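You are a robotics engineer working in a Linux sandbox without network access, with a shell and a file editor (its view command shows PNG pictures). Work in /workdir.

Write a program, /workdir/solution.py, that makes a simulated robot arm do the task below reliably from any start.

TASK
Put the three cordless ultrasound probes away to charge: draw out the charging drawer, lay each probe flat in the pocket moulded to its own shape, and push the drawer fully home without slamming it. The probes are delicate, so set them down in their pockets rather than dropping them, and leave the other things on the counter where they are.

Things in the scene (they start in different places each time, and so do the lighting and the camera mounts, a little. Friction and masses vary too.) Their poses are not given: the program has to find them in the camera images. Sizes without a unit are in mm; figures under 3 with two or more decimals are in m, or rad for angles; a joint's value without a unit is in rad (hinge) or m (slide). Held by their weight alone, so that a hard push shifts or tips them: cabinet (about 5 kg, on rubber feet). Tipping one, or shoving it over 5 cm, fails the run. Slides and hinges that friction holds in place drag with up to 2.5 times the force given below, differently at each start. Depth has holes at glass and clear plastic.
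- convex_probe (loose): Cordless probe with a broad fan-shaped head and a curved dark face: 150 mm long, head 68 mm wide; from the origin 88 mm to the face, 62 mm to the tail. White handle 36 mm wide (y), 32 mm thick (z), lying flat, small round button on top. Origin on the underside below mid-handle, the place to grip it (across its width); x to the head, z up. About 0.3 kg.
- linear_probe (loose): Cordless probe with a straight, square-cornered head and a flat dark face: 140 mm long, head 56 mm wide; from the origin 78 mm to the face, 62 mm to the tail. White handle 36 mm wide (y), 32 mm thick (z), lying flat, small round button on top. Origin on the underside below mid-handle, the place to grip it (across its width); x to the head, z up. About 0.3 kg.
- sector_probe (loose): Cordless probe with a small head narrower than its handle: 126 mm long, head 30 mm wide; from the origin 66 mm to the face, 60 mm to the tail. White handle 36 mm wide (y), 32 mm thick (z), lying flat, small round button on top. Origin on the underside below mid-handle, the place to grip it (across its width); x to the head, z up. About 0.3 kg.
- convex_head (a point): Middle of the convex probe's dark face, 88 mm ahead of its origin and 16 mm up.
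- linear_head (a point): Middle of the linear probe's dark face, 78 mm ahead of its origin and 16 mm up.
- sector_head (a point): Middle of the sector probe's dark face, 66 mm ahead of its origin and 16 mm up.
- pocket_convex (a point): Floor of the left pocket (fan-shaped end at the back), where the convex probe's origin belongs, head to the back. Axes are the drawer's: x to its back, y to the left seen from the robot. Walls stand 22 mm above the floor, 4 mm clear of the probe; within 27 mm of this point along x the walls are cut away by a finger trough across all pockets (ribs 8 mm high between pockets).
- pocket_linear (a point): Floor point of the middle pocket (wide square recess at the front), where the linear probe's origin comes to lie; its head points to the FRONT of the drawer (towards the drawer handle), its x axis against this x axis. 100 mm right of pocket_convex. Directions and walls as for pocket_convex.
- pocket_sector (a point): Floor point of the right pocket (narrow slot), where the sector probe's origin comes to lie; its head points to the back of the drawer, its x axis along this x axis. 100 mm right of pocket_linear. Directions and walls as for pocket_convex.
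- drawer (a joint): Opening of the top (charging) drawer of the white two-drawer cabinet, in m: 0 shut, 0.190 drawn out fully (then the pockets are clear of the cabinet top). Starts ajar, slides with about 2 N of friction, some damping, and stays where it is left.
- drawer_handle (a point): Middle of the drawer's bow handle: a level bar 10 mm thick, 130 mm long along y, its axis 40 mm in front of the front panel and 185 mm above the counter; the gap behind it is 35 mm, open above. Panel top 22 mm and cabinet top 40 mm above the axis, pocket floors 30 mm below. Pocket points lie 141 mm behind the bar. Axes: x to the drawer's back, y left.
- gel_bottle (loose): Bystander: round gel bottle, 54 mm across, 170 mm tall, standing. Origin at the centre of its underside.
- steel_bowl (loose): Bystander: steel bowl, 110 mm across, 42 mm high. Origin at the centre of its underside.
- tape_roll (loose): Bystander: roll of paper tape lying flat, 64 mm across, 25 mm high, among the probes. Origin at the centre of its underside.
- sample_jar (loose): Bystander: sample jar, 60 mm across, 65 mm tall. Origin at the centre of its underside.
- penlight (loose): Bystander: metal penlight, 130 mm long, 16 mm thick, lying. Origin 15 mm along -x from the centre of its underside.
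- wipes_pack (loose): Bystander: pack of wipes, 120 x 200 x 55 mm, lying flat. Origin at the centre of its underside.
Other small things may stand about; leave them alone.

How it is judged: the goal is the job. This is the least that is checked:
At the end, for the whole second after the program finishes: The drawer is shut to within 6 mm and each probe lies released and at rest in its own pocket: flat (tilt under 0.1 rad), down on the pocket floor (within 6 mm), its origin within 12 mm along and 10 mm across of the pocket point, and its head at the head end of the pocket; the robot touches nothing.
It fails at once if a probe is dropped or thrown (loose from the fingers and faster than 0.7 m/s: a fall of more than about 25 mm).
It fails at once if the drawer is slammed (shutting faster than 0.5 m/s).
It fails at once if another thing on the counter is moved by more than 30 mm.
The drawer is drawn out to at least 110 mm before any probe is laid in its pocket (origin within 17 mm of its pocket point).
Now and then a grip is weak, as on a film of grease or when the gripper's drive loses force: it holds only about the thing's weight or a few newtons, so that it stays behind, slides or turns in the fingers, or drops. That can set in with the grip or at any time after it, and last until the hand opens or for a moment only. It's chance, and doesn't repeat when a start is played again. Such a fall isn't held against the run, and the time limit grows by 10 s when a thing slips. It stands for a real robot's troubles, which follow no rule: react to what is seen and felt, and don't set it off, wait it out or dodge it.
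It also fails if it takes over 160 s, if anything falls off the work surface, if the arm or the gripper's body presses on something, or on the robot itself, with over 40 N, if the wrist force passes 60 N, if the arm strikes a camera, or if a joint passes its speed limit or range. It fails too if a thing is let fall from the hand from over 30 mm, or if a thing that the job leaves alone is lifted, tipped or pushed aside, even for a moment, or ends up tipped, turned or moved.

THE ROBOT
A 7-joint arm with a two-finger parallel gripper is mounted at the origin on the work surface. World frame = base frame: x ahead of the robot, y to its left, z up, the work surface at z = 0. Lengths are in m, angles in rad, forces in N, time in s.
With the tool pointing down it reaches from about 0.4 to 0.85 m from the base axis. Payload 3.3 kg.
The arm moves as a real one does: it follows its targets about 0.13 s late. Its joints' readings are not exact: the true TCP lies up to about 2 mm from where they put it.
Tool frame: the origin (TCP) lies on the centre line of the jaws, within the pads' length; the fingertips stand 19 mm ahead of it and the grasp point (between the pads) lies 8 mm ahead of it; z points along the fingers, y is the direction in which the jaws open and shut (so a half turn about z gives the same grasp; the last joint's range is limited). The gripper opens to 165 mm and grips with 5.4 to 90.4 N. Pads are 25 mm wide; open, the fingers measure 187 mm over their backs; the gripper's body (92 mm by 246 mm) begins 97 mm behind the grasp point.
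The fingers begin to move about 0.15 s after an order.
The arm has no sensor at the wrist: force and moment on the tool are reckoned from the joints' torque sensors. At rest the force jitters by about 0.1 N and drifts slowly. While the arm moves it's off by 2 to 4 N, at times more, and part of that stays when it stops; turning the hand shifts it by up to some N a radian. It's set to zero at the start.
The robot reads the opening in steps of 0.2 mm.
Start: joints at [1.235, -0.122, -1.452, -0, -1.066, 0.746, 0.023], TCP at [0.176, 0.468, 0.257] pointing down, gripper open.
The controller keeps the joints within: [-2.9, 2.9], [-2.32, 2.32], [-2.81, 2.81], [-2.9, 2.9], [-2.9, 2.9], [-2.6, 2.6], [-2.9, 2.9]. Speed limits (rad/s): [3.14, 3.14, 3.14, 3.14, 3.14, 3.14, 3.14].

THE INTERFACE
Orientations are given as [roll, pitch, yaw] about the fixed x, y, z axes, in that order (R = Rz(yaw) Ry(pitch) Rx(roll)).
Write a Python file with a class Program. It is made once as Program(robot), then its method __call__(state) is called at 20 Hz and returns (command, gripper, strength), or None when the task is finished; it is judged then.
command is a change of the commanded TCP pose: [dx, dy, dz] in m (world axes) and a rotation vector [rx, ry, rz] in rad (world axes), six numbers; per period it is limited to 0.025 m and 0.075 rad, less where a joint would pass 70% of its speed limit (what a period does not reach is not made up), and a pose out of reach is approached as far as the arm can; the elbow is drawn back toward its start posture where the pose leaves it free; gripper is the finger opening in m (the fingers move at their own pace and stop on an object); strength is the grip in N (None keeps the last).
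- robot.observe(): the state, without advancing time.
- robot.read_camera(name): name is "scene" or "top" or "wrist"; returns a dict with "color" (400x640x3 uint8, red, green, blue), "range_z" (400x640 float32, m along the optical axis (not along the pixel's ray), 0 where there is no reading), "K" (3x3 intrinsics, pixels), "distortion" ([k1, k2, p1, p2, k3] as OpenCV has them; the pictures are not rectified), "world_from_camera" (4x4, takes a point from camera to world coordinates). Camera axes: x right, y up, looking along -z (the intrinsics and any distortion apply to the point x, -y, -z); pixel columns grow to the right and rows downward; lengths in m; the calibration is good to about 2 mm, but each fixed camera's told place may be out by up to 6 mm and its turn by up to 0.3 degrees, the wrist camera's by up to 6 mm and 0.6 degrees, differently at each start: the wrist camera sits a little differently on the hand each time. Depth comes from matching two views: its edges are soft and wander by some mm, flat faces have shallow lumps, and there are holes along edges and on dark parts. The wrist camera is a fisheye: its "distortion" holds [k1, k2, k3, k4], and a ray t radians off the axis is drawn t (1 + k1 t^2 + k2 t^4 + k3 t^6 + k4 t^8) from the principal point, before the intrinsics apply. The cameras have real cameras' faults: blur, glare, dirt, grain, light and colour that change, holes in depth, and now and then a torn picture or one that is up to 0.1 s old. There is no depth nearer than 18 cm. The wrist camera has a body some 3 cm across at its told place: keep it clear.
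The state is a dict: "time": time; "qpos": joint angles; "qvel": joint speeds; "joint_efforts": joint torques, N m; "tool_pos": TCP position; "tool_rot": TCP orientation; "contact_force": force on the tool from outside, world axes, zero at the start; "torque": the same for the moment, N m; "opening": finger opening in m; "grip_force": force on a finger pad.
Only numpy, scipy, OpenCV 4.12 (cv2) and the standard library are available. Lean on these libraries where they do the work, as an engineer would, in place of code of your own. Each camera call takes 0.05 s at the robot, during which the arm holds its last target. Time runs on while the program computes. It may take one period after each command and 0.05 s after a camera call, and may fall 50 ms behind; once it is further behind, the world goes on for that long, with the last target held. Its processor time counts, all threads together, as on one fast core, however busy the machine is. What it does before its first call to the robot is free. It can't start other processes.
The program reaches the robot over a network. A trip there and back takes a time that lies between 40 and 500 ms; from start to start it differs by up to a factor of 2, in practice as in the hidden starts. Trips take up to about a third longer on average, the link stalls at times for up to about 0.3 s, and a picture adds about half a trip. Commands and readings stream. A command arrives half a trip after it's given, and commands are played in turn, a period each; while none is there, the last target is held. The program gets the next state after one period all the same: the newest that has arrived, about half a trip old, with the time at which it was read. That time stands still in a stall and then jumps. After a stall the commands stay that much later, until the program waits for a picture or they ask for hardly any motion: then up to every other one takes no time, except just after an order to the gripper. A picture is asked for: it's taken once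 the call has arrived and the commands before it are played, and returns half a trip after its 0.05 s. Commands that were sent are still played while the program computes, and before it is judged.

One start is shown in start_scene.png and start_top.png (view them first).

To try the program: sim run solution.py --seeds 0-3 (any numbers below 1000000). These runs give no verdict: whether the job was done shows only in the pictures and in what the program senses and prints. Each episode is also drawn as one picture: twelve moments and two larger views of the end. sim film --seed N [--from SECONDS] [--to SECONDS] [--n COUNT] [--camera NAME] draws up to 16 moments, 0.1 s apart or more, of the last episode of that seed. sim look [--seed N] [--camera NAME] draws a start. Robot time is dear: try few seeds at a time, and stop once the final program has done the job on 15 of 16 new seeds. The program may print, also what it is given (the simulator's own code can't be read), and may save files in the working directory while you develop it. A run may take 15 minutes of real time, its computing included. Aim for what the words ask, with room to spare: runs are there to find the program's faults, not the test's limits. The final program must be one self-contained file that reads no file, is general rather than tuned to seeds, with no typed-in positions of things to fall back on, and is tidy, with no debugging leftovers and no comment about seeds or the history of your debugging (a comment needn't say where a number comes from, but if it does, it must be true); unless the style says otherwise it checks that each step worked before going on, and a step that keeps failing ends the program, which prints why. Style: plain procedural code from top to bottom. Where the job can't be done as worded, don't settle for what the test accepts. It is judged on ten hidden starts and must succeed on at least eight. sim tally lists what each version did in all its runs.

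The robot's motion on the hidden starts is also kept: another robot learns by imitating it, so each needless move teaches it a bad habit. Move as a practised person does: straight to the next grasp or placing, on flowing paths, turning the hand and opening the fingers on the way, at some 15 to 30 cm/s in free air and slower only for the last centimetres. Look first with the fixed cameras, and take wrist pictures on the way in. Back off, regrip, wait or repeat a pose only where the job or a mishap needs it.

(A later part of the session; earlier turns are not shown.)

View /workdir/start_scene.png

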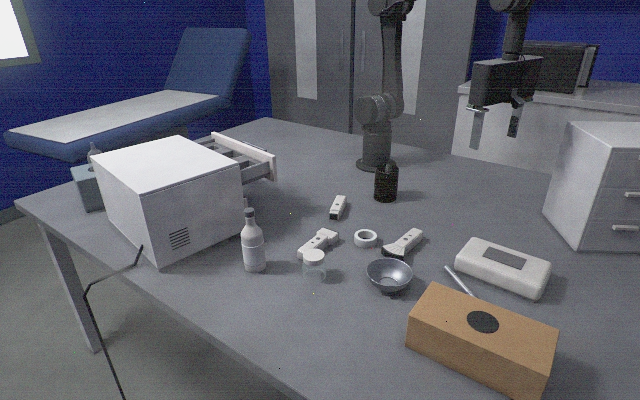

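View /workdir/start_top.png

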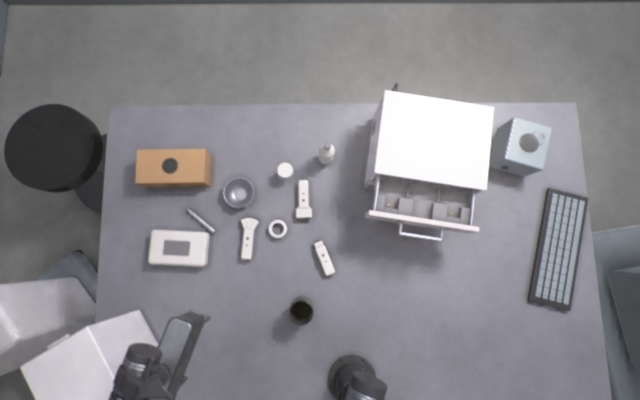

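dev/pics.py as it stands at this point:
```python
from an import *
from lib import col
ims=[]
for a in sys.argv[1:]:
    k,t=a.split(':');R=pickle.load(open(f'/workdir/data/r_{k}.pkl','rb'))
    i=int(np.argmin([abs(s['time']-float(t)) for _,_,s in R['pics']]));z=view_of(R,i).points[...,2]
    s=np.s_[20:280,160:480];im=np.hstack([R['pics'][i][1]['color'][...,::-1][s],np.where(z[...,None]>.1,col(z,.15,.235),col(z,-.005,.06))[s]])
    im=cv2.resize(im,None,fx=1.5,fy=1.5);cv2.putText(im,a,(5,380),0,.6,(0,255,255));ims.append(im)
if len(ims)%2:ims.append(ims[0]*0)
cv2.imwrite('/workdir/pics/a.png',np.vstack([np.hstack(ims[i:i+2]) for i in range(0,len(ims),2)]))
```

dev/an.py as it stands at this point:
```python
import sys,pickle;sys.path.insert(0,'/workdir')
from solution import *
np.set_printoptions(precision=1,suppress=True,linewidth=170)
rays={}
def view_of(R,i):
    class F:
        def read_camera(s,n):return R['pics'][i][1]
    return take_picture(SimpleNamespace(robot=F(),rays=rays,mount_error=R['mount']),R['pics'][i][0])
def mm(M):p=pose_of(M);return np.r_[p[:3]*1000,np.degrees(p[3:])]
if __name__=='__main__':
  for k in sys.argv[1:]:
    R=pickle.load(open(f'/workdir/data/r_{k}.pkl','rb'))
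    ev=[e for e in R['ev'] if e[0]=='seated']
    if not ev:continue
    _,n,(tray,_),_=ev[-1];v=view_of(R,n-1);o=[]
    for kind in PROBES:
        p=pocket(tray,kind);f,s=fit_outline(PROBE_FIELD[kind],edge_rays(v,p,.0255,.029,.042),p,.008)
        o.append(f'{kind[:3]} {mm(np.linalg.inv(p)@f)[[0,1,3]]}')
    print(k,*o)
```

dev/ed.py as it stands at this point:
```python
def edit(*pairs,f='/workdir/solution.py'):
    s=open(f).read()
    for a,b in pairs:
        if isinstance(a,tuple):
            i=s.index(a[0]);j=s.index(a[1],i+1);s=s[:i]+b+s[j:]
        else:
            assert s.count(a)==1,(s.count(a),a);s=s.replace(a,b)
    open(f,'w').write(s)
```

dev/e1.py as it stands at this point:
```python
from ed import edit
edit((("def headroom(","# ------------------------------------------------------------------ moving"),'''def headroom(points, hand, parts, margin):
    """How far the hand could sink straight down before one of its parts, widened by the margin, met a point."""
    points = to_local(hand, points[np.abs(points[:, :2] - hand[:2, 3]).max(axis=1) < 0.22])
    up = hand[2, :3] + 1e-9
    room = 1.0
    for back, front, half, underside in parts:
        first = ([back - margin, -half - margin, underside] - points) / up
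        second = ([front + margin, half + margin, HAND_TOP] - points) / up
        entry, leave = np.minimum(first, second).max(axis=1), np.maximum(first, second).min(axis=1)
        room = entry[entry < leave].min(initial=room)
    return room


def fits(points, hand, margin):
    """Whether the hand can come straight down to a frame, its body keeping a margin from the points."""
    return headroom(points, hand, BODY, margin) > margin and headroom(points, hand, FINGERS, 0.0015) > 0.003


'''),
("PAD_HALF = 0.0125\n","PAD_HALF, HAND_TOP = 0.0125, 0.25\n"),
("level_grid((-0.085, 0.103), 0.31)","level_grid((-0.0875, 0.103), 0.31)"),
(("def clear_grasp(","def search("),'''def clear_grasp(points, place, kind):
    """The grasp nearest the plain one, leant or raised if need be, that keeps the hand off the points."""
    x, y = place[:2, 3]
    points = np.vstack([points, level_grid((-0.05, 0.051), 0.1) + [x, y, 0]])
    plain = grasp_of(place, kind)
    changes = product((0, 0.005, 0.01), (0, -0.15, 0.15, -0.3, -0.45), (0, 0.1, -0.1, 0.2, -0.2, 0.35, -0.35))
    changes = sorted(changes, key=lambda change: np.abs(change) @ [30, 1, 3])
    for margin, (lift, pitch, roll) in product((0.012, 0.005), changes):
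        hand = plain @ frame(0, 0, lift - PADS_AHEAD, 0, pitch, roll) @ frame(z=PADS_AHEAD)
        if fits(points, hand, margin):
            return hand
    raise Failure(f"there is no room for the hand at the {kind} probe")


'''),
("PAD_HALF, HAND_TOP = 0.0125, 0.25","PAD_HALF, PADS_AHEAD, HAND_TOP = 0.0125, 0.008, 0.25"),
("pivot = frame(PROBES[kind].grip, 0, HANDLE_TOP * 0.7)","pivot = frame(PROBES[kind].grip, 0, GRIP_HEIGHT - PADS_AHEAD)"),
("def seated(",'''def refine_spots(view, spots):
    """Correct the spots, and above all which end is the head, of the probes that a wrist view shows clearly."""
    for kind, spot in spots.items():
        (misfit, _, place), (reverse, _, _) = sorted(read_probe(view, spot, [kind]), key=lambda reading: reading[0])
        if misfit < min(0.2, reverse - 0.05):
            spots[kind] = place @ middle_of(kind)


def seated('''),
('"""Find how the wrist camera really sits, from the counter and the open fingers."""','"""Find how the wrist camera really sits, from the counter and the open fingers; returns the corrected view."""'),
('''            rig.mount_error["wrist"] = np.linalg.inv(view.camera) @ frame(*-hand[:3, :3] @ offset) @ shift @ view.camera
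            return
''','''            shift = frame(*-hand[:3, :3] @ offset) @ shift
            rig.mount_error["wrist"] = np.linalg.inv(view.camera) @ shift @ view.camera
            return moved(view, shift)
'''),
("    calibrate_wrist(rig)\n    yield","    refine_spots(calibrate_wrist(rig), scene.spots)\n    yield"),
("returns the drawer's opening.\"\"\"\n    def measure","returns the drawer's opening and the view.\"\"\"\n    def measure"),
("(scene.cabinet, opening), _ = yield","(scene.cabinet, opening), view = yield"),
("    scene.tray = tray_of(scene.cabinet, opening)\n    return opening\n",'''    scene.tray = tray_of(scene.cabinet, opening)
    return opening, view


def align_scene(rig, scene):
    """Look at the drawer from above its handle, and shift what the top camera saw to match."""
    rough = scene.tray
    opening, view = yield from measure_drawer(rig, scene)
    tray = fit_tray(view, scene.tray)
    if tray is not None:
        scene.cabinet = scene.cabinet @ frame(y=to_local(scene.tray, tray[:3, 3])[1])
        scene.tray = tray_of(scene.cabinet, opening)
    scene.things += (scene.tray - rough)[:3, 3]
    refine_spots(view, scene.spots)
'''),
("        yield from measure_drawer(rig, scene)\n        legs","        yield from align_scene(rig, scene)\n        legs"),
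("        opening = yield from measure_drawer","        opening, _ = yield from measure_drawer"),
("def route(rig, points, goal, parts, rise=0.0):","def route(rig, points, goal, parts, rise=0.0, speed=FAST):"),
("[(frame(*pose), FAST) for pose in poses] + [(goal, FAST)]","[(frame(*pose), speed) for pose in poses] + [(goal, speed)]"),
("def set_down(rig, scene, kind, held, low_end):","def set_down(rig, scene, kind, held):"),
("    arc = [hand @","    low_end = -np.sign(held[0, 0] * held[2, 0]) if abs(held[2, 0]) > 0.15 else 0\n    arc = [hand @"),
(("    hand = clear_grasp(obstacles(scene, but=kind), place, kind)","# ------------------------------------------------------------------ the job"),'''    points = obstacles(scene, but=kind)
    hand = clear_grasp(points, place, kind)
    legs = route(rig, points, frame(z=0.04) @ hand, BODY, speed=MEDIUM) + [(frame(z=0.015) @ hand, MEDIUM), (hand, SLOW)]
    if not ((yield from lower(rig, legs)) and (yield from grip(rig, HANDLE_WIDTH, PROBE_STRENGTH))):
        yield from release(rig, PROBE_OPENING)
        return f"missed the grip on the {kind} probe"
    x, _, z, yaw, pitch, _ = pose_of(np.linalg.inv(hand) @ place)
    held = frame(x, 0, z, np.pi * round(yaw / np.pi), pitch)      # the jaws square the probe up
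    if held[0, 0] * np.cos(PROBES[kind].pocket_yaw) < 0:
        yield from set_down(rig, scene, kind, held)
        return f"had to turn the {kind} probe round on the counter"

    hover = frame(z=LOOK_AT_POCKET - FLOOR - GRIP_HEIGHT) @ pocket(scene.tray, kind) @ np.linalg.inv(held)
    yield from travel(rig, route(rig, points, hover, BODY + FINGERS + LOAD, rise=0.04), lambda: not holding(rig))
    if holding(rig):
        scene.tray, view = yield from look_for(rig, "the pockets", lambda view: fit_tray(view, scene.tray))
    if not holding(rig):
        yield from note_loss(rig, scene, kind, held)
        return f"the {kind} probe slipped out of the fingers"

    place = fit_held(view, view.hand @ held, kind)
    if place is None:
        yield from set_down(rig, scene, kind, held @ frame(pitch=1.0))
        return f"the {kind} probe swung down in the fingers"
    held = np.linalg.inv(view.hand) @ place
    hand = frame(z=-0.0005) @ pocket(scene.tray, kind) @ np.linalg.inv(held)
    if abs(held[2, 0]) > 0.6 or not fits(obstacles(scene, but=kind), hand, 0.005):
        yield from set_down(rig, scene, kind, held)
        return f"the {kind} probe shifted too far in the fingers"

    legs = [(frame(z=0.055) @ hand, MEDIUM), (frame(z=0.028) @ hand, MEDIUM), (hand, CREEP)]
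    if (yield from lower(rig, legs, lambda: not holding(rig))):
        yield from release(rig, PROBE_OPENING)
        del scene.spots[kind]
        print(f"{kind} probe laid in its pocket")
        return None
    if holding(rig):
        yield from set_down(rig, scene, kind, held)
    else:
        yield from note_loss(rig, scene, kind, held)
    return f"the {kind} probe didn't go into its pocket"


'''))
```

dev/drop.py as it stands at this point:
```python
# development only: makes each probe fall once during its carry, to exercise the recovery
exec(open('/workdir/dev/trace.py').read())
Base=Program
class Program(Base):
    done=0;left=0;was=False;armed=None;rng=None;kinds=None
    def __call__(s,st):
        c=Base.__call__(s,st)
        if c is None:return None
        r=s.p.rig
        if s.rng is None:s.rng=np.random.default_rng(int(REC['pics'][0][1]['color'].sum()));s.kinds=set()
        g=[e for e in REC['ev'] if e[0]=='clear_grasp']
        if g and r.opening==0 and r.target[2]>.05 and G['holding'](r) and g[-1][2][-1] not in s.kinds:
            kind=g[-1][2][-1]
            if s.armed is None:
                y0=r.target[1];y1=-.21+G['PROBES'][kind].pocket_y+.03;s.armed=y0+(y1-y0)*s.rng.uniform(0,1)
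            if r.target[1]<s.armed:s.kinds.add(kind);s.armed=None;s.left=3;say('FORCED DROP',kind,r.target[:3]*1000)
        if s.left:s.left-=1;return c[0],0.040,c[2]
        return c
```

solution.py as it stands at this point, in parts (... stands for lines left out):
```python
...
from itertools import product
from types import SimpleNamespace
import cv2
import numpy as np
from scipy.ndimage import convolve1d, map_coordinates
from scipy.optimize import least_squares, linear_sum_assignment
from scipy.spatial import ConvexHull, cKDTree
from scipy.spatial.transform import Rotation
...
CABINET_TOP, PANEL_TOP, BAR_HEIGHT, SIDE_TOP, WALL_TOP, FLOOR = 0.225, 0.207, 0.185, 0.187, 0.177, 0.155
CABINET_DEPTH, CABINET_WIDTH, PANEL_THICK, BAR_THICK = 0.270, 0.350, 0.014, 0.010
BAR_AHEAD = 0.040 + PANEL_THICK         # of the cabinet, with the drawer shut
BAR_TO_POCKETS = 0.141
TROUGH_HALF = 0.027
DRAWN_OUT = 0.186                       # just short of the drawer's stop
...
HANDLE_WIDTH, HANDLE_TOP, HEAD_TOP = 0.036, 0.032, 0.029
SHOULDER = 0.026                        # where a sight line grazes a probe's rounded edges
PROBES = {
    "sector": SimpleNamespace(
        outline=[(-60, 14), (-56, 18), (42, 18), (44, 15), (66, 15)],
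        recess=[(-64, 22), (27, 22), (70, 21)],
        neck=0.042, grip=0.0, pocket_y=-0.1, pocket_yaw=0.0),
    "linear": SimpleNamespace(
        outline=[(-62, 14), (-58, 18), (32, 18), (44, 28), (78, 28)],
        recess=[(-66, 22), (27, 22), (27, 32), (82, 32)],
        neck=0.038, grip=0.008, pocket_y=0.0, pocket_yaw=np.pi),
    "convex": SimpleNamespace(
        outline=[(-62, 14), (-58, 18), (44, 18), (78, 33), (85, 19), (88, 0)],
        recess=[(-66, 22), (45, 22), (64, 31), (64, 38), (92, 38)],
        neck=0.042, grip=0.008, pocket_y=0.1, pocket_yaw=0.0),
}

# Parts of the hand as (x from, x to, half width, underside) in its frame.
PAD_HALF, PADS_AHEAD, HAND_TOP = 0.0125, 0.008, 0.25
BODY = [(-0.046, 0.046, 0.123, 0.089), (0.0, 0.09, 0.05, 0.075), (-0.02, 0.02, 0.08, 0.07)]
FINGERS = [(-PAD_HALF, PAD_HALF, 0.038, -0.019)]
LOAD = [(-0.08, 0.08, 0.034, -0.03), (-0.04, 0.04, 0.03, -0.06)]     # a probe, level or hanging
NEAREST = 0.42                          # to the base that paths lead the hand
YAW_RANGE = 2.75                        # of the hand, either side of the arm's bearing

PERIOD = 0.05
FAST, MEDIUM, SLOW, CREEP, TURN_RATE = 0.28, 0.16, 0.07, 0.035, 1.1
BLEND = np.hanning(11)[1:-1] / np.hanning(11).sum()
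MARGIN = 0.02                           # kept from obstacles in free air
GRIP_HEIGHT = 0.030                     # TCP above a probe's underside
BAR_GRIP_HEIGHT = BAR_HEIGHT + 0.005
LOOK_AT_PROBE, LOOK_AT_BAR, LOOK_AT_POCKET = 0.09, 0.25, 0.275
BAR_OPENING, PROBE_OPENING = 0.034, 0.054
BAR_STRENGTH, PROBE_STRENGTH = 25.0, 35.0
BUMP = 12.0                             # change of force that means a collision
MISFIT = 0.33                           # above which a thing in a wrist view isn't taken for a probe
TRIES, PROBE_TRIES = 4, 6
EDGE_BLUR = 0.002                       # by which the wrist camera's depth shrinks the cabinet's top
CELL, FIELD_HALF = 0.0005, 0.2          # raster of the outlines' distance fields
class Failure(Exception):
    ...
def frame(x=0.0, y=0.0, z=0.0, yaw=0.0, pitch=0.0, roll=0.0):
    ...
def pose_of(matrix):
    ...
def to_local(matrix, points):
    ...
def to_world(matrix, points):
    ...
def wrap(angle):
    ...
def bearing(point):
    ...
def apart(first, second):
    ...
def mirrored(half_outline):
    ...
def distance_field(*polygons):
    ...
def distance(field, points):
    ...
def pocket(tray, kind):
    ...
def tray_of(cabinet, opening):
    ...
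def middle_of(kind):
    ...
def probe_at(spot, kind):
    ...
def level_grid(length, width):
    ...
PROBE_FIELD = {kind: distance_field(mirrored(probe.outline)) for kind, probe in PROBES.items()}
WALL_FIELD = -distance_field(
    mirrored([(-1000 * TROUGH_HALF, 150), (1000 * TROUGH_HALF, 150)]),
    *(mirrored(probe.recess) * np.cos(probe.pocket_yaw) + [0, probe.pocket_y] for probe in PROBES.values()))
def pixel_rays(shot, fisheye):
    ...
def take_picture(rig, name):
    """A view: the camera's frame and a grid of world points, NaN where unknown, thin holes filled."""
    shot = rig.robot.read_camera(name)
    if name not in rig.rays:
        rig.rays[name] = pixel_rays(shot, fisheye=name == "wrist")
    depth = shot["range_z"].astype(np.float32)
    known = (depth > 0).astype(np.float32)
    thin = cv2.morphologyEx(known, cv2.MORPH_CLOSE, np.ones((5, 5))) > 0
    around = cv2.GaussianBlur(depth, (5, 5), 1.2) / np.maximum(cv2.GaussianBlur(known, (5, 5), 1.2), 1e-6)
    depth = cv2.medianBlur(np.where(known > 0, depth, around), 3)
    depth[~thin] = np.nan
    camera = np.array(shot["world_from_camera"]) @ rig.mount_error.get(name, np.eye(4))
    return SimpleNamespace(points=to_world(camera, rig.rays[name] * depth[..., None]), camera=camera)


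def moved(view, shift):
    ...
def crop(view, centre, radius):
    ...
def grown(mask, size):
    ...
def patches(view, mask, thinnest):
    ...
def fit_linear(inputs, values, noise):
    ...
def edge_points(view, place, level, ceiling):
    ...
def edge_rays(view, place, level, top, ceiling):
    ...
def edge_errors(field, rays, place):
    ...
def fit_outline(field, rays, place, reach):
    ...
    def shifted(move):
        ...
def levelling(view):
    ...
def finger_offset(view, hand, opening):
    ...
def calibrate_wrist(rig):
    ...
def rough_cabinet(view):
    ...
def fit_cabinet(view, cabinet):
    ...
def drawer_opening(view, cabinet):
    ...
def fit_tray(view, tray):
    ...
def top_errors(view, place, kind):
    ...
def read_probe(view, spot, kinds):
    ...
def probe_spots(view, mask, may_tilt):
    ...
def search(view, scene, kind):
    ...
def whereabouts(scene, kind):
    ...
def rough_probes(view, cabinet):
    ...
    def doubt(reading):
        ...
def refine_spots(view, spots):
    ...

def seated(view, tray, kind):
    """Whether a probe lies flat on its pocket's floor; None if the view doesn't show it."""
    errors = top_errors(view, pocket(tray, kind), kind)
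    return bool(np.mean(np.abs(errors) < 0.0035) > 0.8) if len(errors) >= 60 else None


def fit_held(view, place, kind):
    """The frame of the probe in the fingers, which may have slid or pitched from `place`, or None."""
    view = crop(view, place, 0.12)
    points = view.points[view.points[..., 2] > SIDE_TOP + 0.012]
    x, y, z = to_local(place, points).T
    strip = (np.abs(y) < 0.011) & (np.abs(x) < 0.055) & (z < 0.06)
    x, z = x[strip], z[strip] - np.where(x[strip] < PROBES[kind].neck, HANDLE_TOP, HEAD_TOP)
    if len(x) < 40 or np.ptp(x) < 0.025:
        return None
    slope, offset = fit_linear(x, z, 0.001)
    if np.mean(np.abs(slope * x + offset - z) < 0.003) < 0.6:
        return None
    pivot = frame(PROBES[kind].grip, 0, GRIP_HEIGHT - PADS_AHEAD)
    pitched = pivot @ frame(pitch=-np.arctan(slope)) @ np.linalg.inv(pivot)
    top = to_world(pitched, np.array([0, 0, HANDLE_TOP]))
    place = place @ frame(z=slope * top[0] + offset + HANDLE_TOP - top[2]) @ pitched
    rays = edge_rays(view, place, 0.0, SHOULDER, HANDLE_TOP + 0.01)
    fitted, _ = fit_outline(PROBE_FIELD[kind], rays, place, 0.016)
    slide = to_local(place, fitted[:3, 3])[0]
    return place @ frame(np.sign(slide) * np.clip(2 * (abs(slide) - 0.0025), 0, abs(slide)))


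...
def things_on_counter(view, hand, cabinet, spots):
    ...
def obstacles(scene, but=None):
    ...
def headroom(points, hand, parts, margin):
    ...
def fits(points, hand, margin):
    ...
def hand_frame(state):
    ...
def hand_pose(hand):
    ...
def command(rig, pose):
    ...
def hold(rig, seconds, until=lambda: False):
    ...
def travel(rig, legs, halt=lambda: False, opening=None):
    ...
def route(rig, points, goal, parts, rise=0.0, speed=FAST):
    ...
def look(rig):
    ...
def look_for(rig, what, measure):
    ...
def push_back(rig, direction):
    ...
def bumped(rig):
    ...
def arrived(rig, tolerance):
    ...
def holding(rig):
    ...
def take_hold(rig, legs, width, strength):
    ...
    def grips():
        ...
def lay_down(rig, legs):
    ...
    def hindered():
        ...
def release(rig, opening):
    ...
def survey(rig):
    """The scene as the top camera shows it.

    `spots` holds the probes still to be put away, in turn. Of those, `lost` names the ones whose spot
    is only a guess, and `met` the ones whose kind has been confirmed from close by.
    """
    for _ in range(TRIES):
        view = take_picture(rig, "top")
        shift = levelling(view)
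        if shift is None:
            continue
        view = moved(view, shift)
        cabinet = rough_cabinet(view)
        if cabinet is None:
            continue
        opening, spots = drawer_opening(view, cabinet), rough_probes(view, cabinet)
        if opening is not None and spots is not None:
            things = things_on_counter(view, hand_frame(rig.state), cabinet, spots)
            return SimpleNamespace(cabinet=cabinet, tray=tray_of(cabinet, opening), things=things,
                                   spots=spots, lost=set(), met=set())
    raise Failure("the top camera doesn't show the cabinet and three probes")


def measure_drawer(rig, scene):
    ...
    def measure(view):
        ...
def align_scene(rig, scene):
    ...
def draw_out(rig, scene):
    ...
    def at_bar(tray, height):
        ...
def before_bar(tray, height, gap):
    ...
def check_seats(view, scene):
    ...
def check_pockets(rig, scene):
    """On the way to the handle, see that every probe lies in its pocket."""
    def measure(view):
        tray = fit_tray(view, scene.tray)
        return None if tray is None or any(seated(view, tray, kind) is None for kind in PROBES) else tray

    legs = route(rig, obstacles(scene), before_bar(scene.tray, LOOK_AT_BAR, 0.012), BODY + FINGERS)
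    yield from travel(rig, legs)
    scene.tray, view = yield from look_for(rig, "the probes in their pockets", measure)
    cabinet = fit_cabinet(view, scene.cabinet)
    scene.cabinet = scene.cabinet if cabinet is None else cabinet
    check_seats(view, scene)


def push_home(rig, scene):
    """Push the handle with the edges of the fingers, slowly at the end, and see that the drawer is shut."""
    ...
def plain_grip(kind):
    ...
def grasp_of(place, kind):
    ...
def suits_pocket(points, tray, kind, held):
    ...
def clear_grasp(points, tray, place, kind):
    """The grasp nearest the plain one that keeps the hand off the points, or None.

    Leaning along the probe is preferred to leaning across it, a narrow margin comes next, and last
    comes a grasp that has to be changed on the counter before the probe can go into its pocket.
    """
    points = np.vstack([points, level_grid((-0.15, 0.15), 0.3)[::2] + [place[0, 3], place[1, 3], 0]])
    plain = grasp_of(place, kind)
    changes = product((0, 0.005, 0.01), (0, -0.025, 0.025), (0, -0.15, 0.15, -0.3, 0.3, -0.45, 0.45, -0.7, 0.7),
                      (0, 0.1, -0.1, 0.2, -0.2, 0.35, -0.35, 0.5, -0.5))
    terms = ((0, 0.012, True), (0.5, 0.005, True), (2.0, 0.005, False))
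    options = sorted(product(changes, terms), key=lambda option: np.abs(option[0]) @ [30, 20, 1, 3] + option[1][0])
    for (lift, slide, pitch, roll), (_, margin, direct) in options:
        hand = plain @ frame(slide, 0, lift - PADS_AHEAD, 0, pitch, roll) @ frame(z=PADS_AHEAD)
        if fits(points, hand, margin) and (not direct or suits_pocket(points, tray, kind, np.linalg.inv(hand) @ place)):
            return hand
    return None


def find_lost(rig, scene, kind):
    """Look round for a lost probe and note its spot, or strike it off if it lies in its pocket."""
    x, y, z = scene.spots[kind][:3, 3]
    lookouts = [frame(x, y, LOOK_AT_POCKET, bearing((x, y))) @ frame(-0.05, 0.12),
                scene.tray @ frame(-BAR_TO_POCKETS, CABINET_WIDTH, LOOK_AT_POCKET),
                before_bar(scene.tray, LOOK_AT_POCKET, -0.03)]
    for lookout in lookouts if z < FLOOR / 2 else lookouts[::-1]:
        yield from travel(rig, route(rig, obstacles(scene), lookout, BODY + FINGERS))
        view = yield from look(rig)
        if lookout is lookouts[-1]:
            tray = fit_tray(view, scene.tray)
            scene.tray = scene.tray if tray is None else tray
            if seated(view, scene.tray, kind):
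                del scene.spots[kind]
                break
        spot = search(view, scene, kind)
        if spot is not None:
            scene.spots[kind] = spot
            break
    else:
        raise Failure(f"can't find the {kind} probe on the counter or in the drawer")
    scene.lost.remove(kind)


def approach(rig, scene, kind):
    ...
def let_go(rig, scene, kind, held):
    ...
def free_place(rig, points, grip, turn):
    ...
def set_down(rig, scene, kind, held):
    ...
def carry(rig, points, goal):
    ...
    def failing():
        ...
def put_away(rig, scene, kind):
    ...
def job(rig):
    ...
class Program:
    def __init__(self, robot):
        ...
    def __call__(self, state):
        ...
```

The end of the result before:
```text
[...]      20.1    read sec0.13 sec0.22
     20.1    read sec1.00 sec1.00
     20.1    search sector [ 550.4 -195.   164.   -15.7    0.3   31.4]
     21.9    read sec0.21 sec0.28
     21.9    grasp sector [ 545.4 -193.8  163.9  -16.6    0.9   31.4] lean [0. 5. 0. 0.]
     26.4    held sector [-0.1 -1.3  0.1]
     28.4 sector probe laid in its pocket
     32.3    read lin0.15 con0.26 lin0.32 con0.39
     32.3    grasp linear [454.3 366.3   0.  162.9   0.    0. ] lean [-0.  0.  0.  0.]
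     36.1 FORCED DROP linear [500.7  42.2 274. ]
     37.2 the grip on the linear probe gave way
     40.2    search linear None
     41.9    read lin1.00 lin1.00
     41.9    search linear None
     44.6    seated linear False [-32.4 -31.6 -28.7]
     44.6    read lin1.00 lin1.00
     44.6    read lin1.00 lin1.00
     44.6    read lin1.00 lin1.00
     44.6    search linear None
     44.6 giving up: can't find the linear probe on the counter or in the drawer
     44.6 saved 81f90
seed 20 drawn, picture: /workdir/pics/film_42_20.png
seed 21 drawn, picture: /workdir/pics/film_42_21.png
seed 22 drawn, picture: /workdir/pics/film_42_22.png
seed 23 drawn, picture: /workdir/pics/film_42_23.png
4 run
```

```bash
cd /workdir; python3 dev/pics.py ecbe8:57.7 ecbe8:60.4 05cfb:49.9 05cfb:51.7 f7ea9:39.2 f7ea9:41.3 81f90:40.2 81f90:41.9; python3 - <<'E'
import cv2,numpy as np
cv2.imwrite('/workdir/pics/b.png',np.vstack([np.hstack([cv2.resize(cv2.imread(f'/workdir/pics/film_42_{s}.png')[780:1050,750:1130],None,fx=2,fy=2) for s in r]) for r in [(20,21),(22,23)]]))
E
```

View /workdir/pics/a.png

View /workdir/pics/b.png

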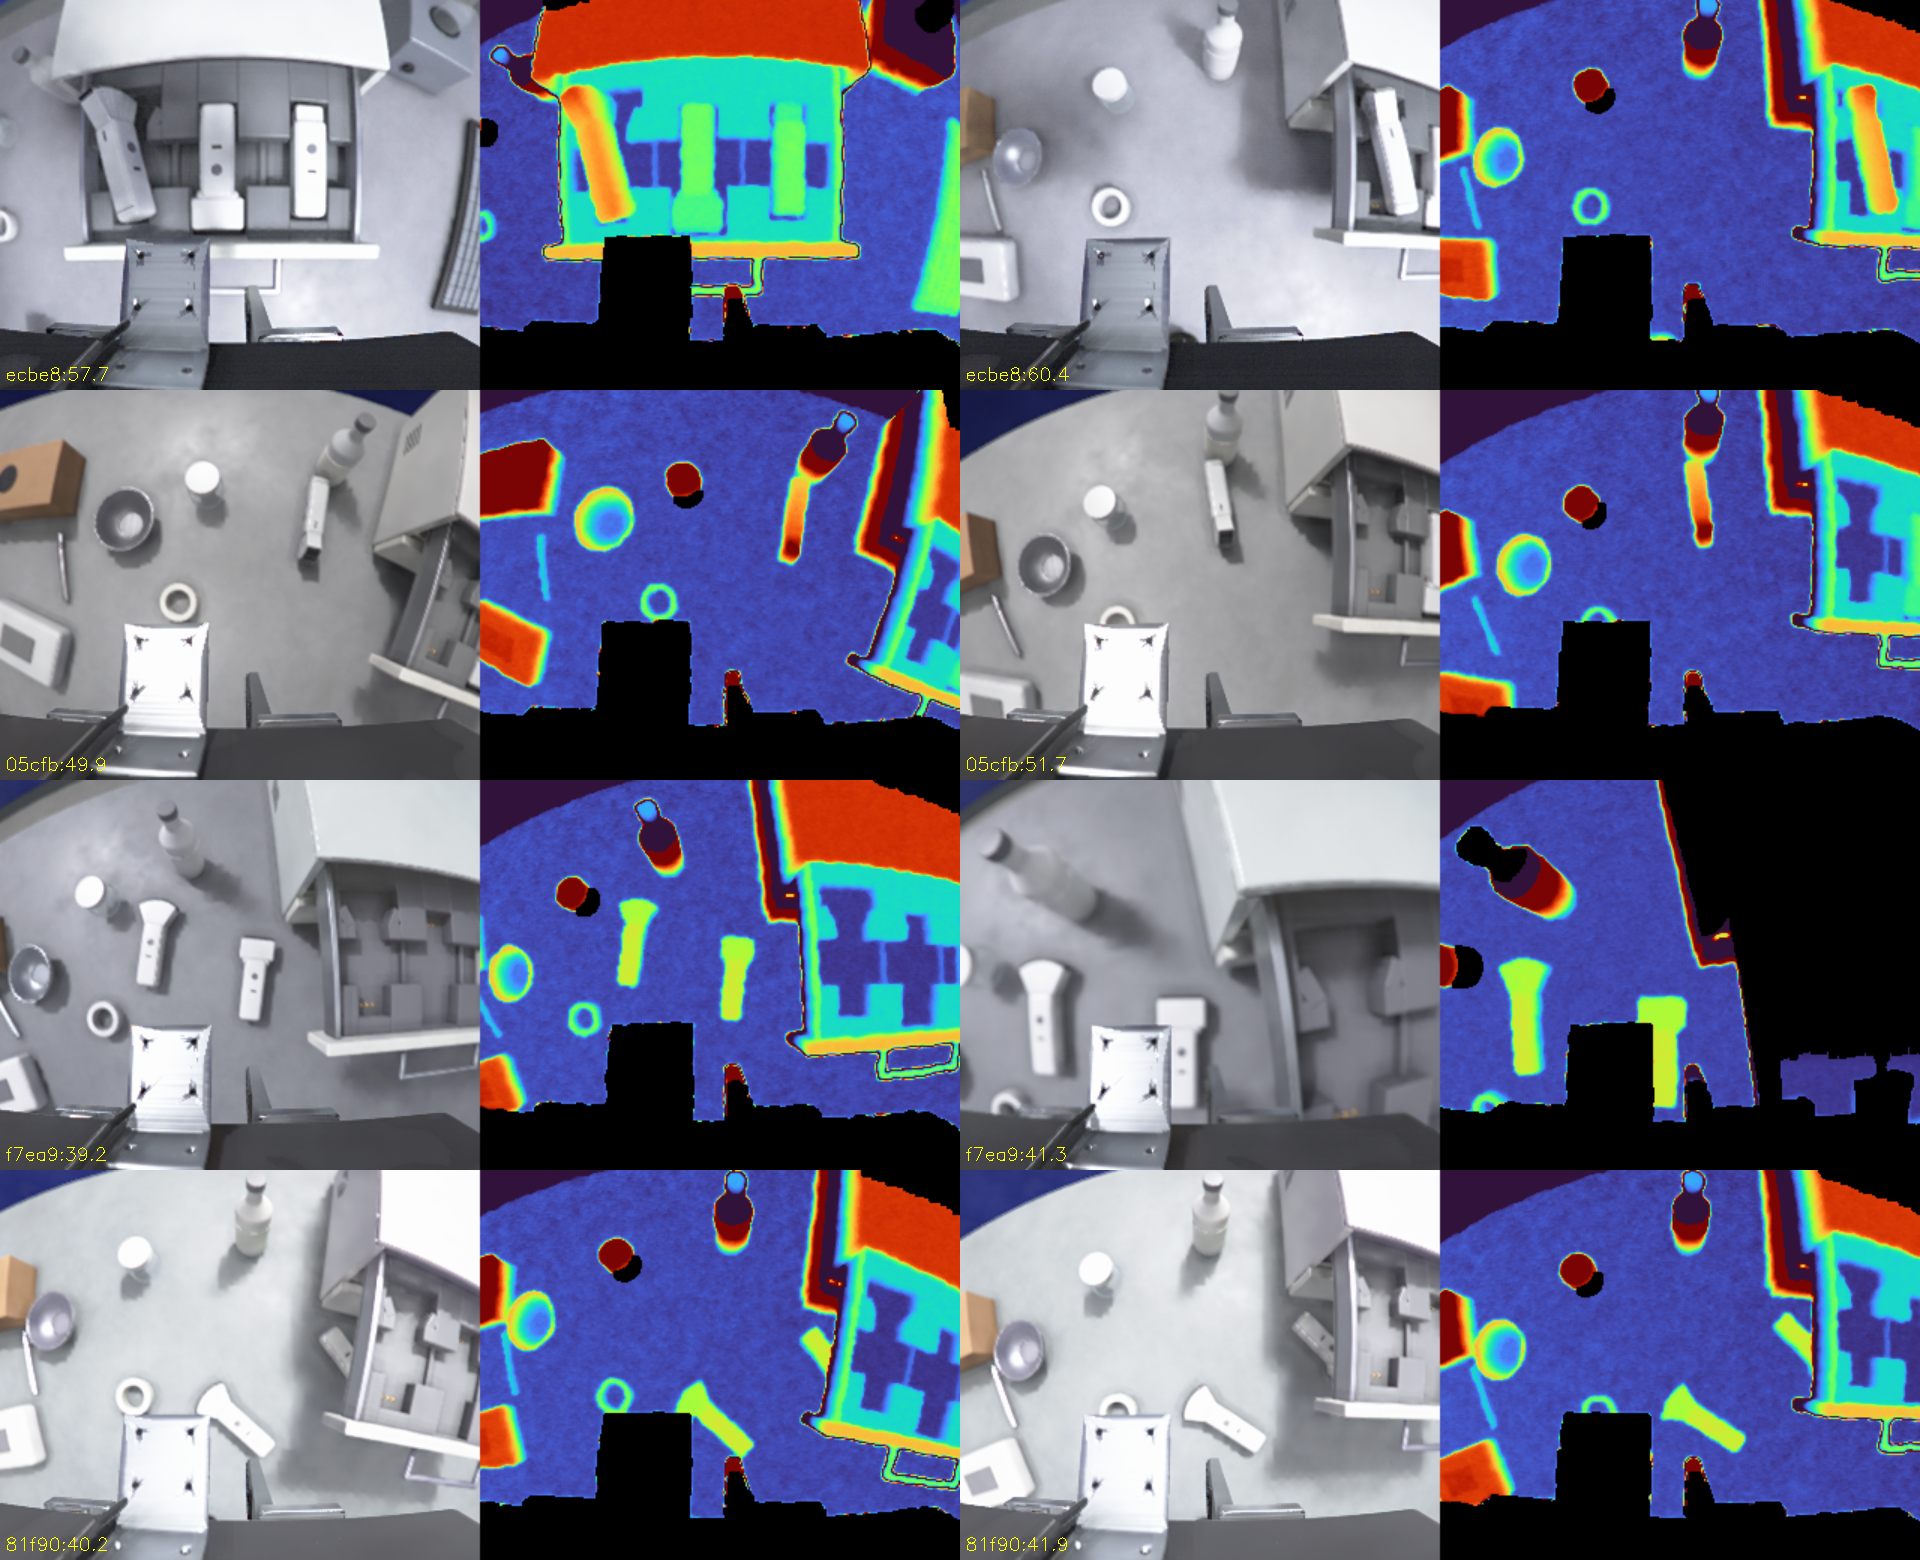

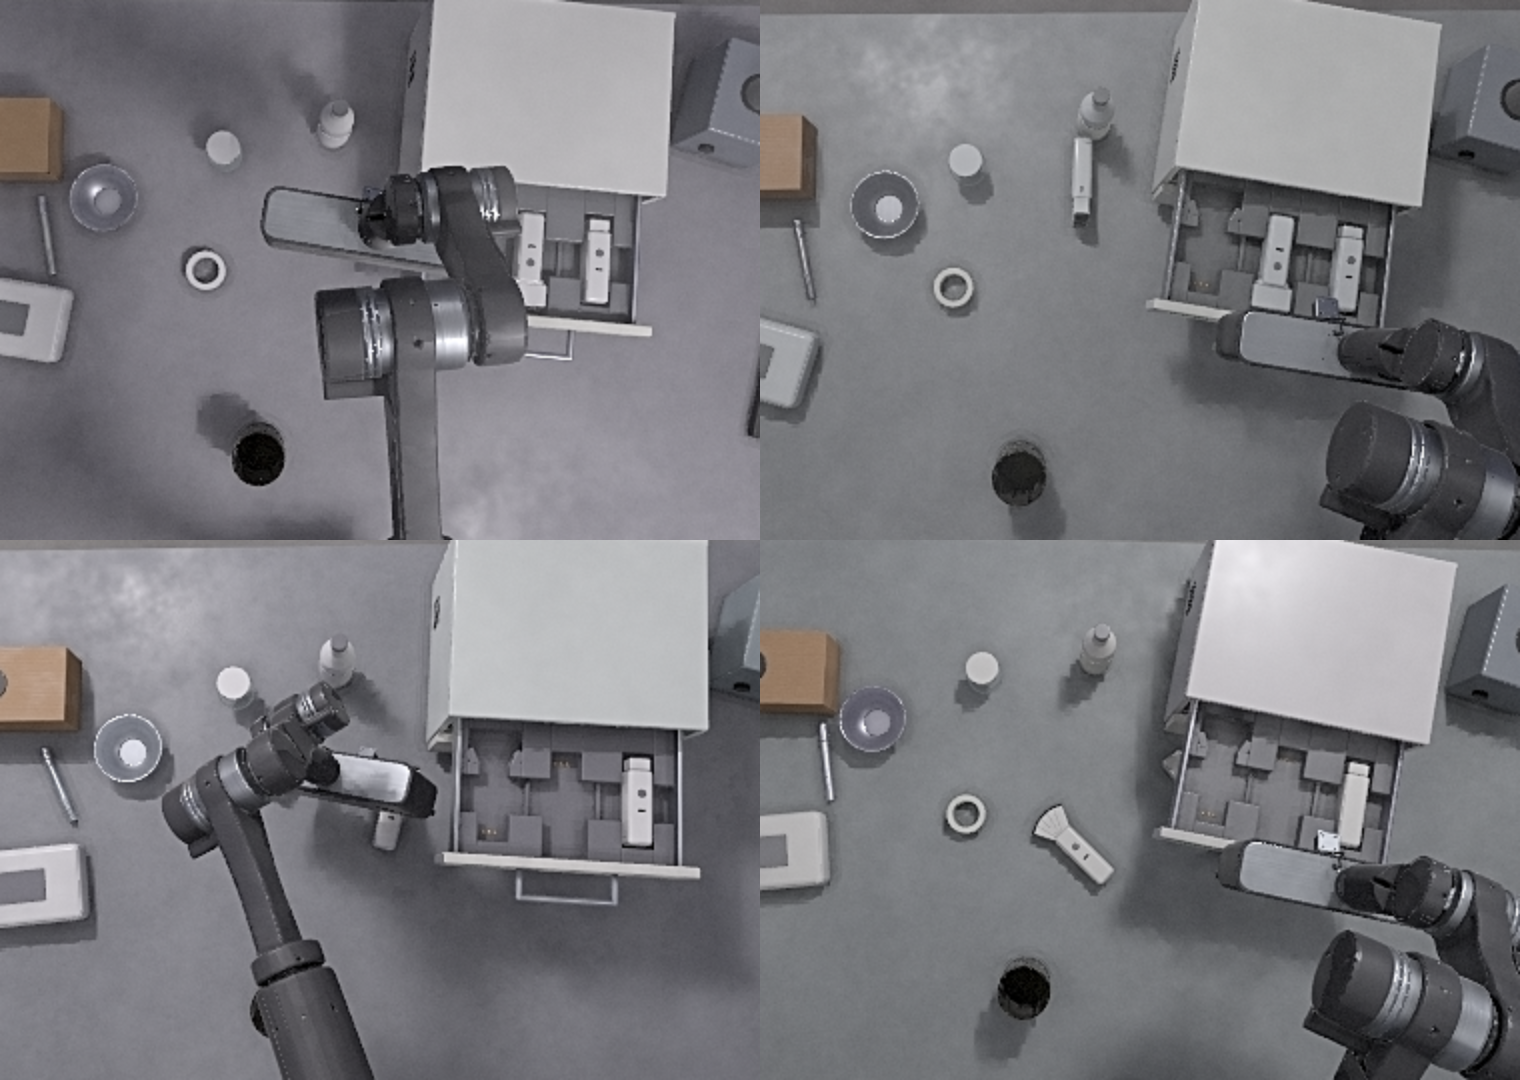

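```bash
cd /workdir; cat > dev/t8.py <<'E'
from an import *
import glob
ims=[]
for f in sorted(glob.glob('data/r_*.pkl')):
    R=pickle.load(open(f,'rb'));ev=[e for e in R['ev'] if e[0]=='seated']
    if not ev:continue
    _,n,(tray,_),_=ev[-1];v=view_of(R,n-1);grey=R['pics'][n-1][1]['color'].mean(axis=2);o=[]
    for kind in PROBES:
        if not seated(v,tray,kind):continue
        x,y,z=np.moveaxis(to_local(pocket(tray,kind),v.points),-1,0)
        m=(np.abs(x)<.025)&(np.abs(y)<.009)&(np.abs(z-.032)<.004)
        if m.sum()<50:continue
        g=cv2.blur(grey,(3,3))[m];o.append(f'{kind[:3]} n{m.sum()} med{np.median(g):.0f} c{1-g.min()/np.median(g):.2f} x{1000*x[m][g.argmin()]:.0f}')
    print(f[7:12],*o,sep=' | ')
E
python3 dev/t8.py
```

```text
047aa | sec n368 med228 c0.48 x12 | lin n383 med217 c0.40 x-11 | con n321 med209 c0.45 x11
05a3d | sec n391 med248 c0.34 x11 | lin n432 med249 c0.36 x15 | con n347 med249 c0.34 x12
05cfb | sec n344 med222 c0.40 x-11 | lin n384 med227 c0.35 x14
0ac5f | sec n390 med165 c0.36 x11 | lin n429 med165 c0.39 x-11 | con n337 med177 c0.35 x-14
114b2 | sec n388 med251 c0.29 x11 | lin n428 med248 c0.30 x-10 | con n339 med247 c0.32 x8
1db8c
2117c | sec n387 med241 c0.38 x11 | lin n426 med235 c0.42 x-12 | con n343 med234 c0.43 x9
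37544 | sec n363 med246 c0.41 x10 | lin n412 med249 c0.35 x16 | con n328 med248 c0.36 x10
389b6 | sec n382 med203 c0.43 x-16 | lin n384 med248 c0.36 x-11 | con n330 med249 c0.00 x25
6f366
81f90 | sec n363 med251 c0.00 x-25
9ac4b | sec n388 med240 c0.39 x10 | lin n388 med244 c0.32 x15 | con n331 med247 c0.22 x8
c8100 | sec n385 med241 c0.21 x-14 | lin n428 med228 c0.36 x14 | con n331 med224 c0.39 x9
d1803 | sec n383 med237 c0.37 x-14 | lin n409 med241 c0.40 x14 | con n338 med237 c0.38 x9
d54e0 | sec n378 med246 c0.30 x-14 | lin n429 med245 c0.30 x15 | con n335 med242 c0.35 x10
da8cc | sec n381 med204 c0.43 x-14 | lin n426 med246 c0.30 x13 | con n329 med249 c0.27 x10
dcdb3 | sec n390 med253 c0.07 x11 | lin n406 med253 c0.05 x-10 | con n343 med253 c0.03 x11
e43b5 | sec n379 med242 c0.39 x12 | lin n413 med237 c0.36 x12 | con n330 med237 c0.40 x10
ecbe8 | sec n344 med252 c0.33 x12 | lin n352 med188 c0.42 x10
f5359 | sec n380 med236 c0.36 x10 | lin n411 med240 c0.34 x15 | con n335 med241 c0.29 x11
```

```bash
cd /workdir; cat > dev/e6.py <<'E'
from ed import edit
edit(
("A view: the camera's frame and a grid of world points, NaN where unknown, thin holes filled.","A view: the camera's frame, its colours, and a grid of world points (thin holes filled, else NaN)."),
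("    return SimpleNamespace(points=to_world(camera, rig.rays[name] * depth[..., None]), camera=camera)",
 "    points = to_world(camera, rig.rays[name] * depth[..., None])\n    return SimpleNamespace(points=points, camera=camera, colours=shot[\"color\"])"),
("def fit_held(",'''def shows_button(view, place):
    """Whether a probe's dark button is on top. Overexposure leaves only a trace of it."""
    on_top = (np.abs(to_local(place, view.points) - [0, 0, HANDLE_TOP]) < [0.025, 0.009, 0.005]).all(axis=2)
    shades = cv2.blur(view.colours.mean(axis=2), (3, 3))[on_top]
    white = np.median(shades)
    return shades.min() < white * (0.98 if white > 245 else 0.9)


def fit_held('''),
("is only a guess, and `met` the ones whose kind has been confirmed from close by.","is only a guess, `fallen` the ones that have ever been lost, and `met` the ones whose kind has been\n    confirmed from close by."),
("lost=set(), met=set()","lost=set(), fallen=set(), met=set()"),
("    scene.lost.remove(kind)\n","    scene.lost.remove(kind)\n    scene.fallen.add(kind)\n"),
("scene.cabinet if cabinet is None else cabinet\n    check_seats(view, scene)\n",'''scene.cabinet if cabinet is None else cabinet
    check_seats(view, scene)
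    for kind in scene.fallen - scene.spots.keys():
        if not shows_button(view, pocket(scene.tray, kind)):
            raise Failure(f"the {kind} probe turned over in its fall and lies upside down in its pocket")
'''),
("0.35, -0.35, 0.5, -0.5))","0.35, -0.35))"),
("(-0.04, 0.04, 0.03, -0.06)]     # a probe, level or hanging","(-0.04, 0.04, 0.03, -0.05)]     # a probe, level or slipped"),
("can't find the {kind} probe on the counter or in the drawer","can't find the {kind} probe lying in view and more or less flat"),
)
E
python3 dev/e6.py; cat > dev/mishap.py <<'E'
# development only: one staged mishap per probe, to exercise the recoveries
exec(open('/workdir/dev/trace.py').read())
Base=Program;S={'plan':None,'seen':set(),'now':None,'left':0}
approach0,tray0,held0=G['approach'],G['fit_tray'],G['fit_held']
def approach(rig,scene,kind):
    kind,place=yield from approach0(rig,scene,kind)
    if S['plan'] is None:
        n=int(REC['pics'][0][1]['color'].sum())%2
        S['plan']=dict(zip(G['PROBES'],[('blocked','swing','drop'),('drop','blocked','swing')][n]))
    S['now']=None if kind in S['seen'] else S['plan'][kind];S['seen'].add(kind);say('STAGED',S['now'])
    if S['now']=='swing':place=place@G['frame'](-.022)
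    return kind,place
def fit_tray(v,t):
    r=tray0(v,t)
    if S['now']=='blocked':S['now']=None;return r@G['frame'](y=.008)
    return r
def fit_held(*a):
    if S['now']=='drop':S['now']=None;S['left']=4
    return held0(*a)
G.update(approach=approach,fit_tray=fit_tray,fit_held=fit_held)
class Program(Base):
    def __call__(s,st):
        weak=S['now']=='swing' and s.p.rig.opening==0
        if weak and st['grip_force']>3:st=dict(st,grip_force=35.)
        c=Base.__call__(s,st)
        if c is None:return None
        if S['left']:S['left']-=1;return c[0],0.038,c[2]
        return (c[0],c[1],5.4) if S['now']=='swing' else c
E
sim run dev/mishap.py --seeds 24-26 | grep -v -e printed
```

```text
seed 24: stopped at 81.44 s: the force at the wrist passed 60 N (81.44 s, 1.72 s of it while the program computed)
  peaks (forces smoothed over 0.04 s; joint_speed as a share of its limit): {'wrist_N': 60.43, 'joint_speed': 0.52}
      5.8    tray [ 0.2 -7.   0.  -0.6]
      9.7 drawer drawn out to 184 mm
     13.1    read sec0.03 sec0.12 lin0.26 con0.26 con0.27 lin0.30
     13.1 STAGED drop
     13.1    grasp sector [642.7 166.3   0.  -18.5   0.    0. ] lean [0. 0. 0. 0.]
     18.6    tray [-2.4 -0.1 -0.2 -0.4]
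     18.6    held sector [-0.3  0.1  0.8]
     19.9 the sector probe didn't go into its pocket
     22.1    tray [2.9 1.7 0.1 0.1]
     22.1 sector probe lies in its pocket
     24.9    read lin0.02 con0.02 lin0.17 con0.19
     24.9 STAGED blocked
     24.9    grasp linear [ 445.7  118.7    0.  -110.3    0.     0. ] lean [0. 0. 0. 0.]
     30.1    tray [-0.3 -1.3  0.1 -0.1]
     30.1    held linear [ 0.1 -0.4 -0.1]
     36.7 the linear probe didn't go into its pocket
     38.5    read lin0.02 lin0.19
     38.5 STAGED None
     38.5    grasp linear [ 569.1  124.2    0.  -167.2    0.     0. ] lean [0. 0. 0. 0.]
     43.6    tray [12.5 -7.8  0.  -0. ]
     43.6    held linear [-0.9 -4.2  2.3]
     45.9 linear probe laid in its pocket
     49.7    read con0.05 con0.36
     49.7 STAGED swing
     49.7    grasp convex [419.1 375.    0.   49.7   0.    0. ] lean [0. 0. 0. 0.]
     55.2    tray [ 0.4  0.1 -0.1 -0. ]
     55.2    held convex [ 5.9 -5.1 34.2]
     59.8 the convex probe shifted too far in the fingers
     62.0    read con0.01 con0.32
     62.0 STAGED None
     62.0    grasp convex [504.6 144.8   0.   16.2   0.    0. ] lean [-0.  0.  0.  0.]
     67.0    tray [-0.6  0.2  0.   0.3]
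     67.0    held convex [-0.1 -0.2  0.2]
     73.1 the convex probe didn't go into its pocket
     74.8    read con0.02 con0.34
     74.8 STAGED None
     74.8    grasp convex [593.9 108.6   0.   10.4   0.    0. ] lean [0. 0. 0. 0.]
     79.6    tray [ 3.1 -0.3 -0.  -0.2]
     79.6    held convex [-0.2 -0.1  0.5]
seed 25: ran (64.54 s, 1.34 s of it while the program computed)
  peaks (forces smoothed over 0.04 s; joint_speed as a share of its limit): {'wrist_N': 30.15, 'joint_speed': 0.34}
      5.8    tray [ 2.  -3.3  0.7  0.6]
     10.1 drawer drawn out to 184 mm
     13.9    read sec0.01 sec0.13 con0.29 lin0.31 lin0.33 con0.36
     13.9 STAGED drop
     13.9    grasp sector [470.  358.8   0.   35.1   0.    0. ] lean [0. 0. 0. 0.]
     20.2    tray [-2.5 -0.1  0.1 -0. ]
     20.2    held sector [-0.3  0.1  0.8]
     21.6 the sector probe didn't go into its pocket
     23.8    tray [4.2 1.2 0.2 0.2]
     23.8 sector probe lies in its pocket
     26.5    read lin0.03 con0.14 lin0.27 con0.32
     26.5 STAGED blocked
     26.5    grasp linear [ 426.1  125.3    0.  -168.2    0.     0. ] lean [0. 0. 0. 0.]
     31.9    tray [-0.3 -1.2  0.1  0.1]
     31.9    held linear [ 0.1  0.2 -0.1]
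     38.6 the linear probe didn't go into its pocket
     40.3    read lin0.01 lin0.26
     40.3 STAGED None
     40.3    grasp linear [ 423.7  124.9    0.  -164.     0.     0. ] lean [0. 0. 0. 0.]
     45.4    tray [10.8 -8.1  0.  -0.2]
     45.4    held linear [ 0.1 -0.  -0.2]
     47.6 linear probe laid in its pocket
     50.8    read con0.02 con0.34
     50.8 STAGED swing
     50.8    grasp convex [591.9 173.6   0.  -11.3   0.    0. ] lean [0. 0. 0. 0.]
     55.7    tray [ 0.4 -0.3 -0.1  0.1]
     55.9 the grip on the convex probe gave way
     58.3    read con0.36 con0.50
     58.3    read con1.00 con1.00
     58.3    read con1.00 con1.00
     58.3    search convex None
     60.1    read con1.00 con1.00
     60.1    read con0.37 con0.49
     60.1    read con1.00 con1.00
     60.1    search convex None
     62.9    tray [-0.   1.6 -0.  -0.1]
     62.9    seated convex False [-32.6 -29.1  24.2]
     62.9    read con0.43 con0.48
     62.9    search convex None
     62.9 giving up: can't find the convex probe lying in view and more or less flat
     62.9 saved 418be
seed 26: ran (66.06 s, 1.36 s of it while the program computed)
  peaks (forces smoothed over 0.04 s; joint_speed as a share of its limit): {'wrist_N': 29.88, 'joint_speed': 0.47}
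      5.7    tray [ 0.6  0.8 -0.3 -0.2]
      9.4 drawer drawn out to 184 mm
     12.5    read sec0.05 sec0.20 con0.29 lin0.31 con0.32 lin0.35
     12.5 STAGED drop
     12.5    grasp sector [444.2 107.6   0.   30.    0.    0. ] lean [-0.  0.  0.  0.]
     18.1    tray [-1.9  0.9 -0.8 -0.3]
     18.1    held sector [-0.3 -1.6  0.8]
     19.4 the sector probe didn't go into its pocket
     21.6    tray [ 1.  -0.1  0.2  0.2]
     21.6 sector probe lies in its pocket
     24.6    read lin0.03 con0.13 lin0.28 con0.33
     24.6 STAGED blocked
     24.6    grasp linear [ 610.8  155.1    0.  -109.1    0.     0. ] lean [0. 0. 0. 0.]
     29.8    tray [0.3 0.  0.1 0.1]
     29.8    held linear [ 0.1 -0.7 -0.2]
     36.4 the linear probe didn't go into its pocket
     38.1    read lin0.03 lin0.28
     38.1 STAGED None
     38.1    grasp linear [ 551.3  109.6    0.  -169.3    0.     0. ] lean [-0.  0.  0.  0.]
     43.1    tray [11.9 -8.  -0.  -0.1]
     43.1    held linear [ 0.1 -0.8 -0.2]
     45.2 linear probe laid in its pocket
     48.9    read con0.02 con0.34
     48.9 STAGED swing
     48.9    grasp convex [438.5 350.6   0.   30.9   0.    0. ] lean [0. 0. 0. 0.]
     54.5    tray [-0.7  0.9  0.   0.1]
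     54.5    held convex [ 9.2 -5.3 22.1]
     57.8 convex probe laid in its pocket
     60.0    tray [ 3.7 -0.7 -0.2  0.1]
     64.4 drawer shut, gap seen 0.5 mm
     64.4 saved 5c55f
seed 24 drawn, picture: /workdir/pics/film_45_24.png
seed 25 drawn, picture: /workdir/pics/film_45_25.png
seed 26 drawn, picture: /workdir/pics/film_45_26.png
3 run
```

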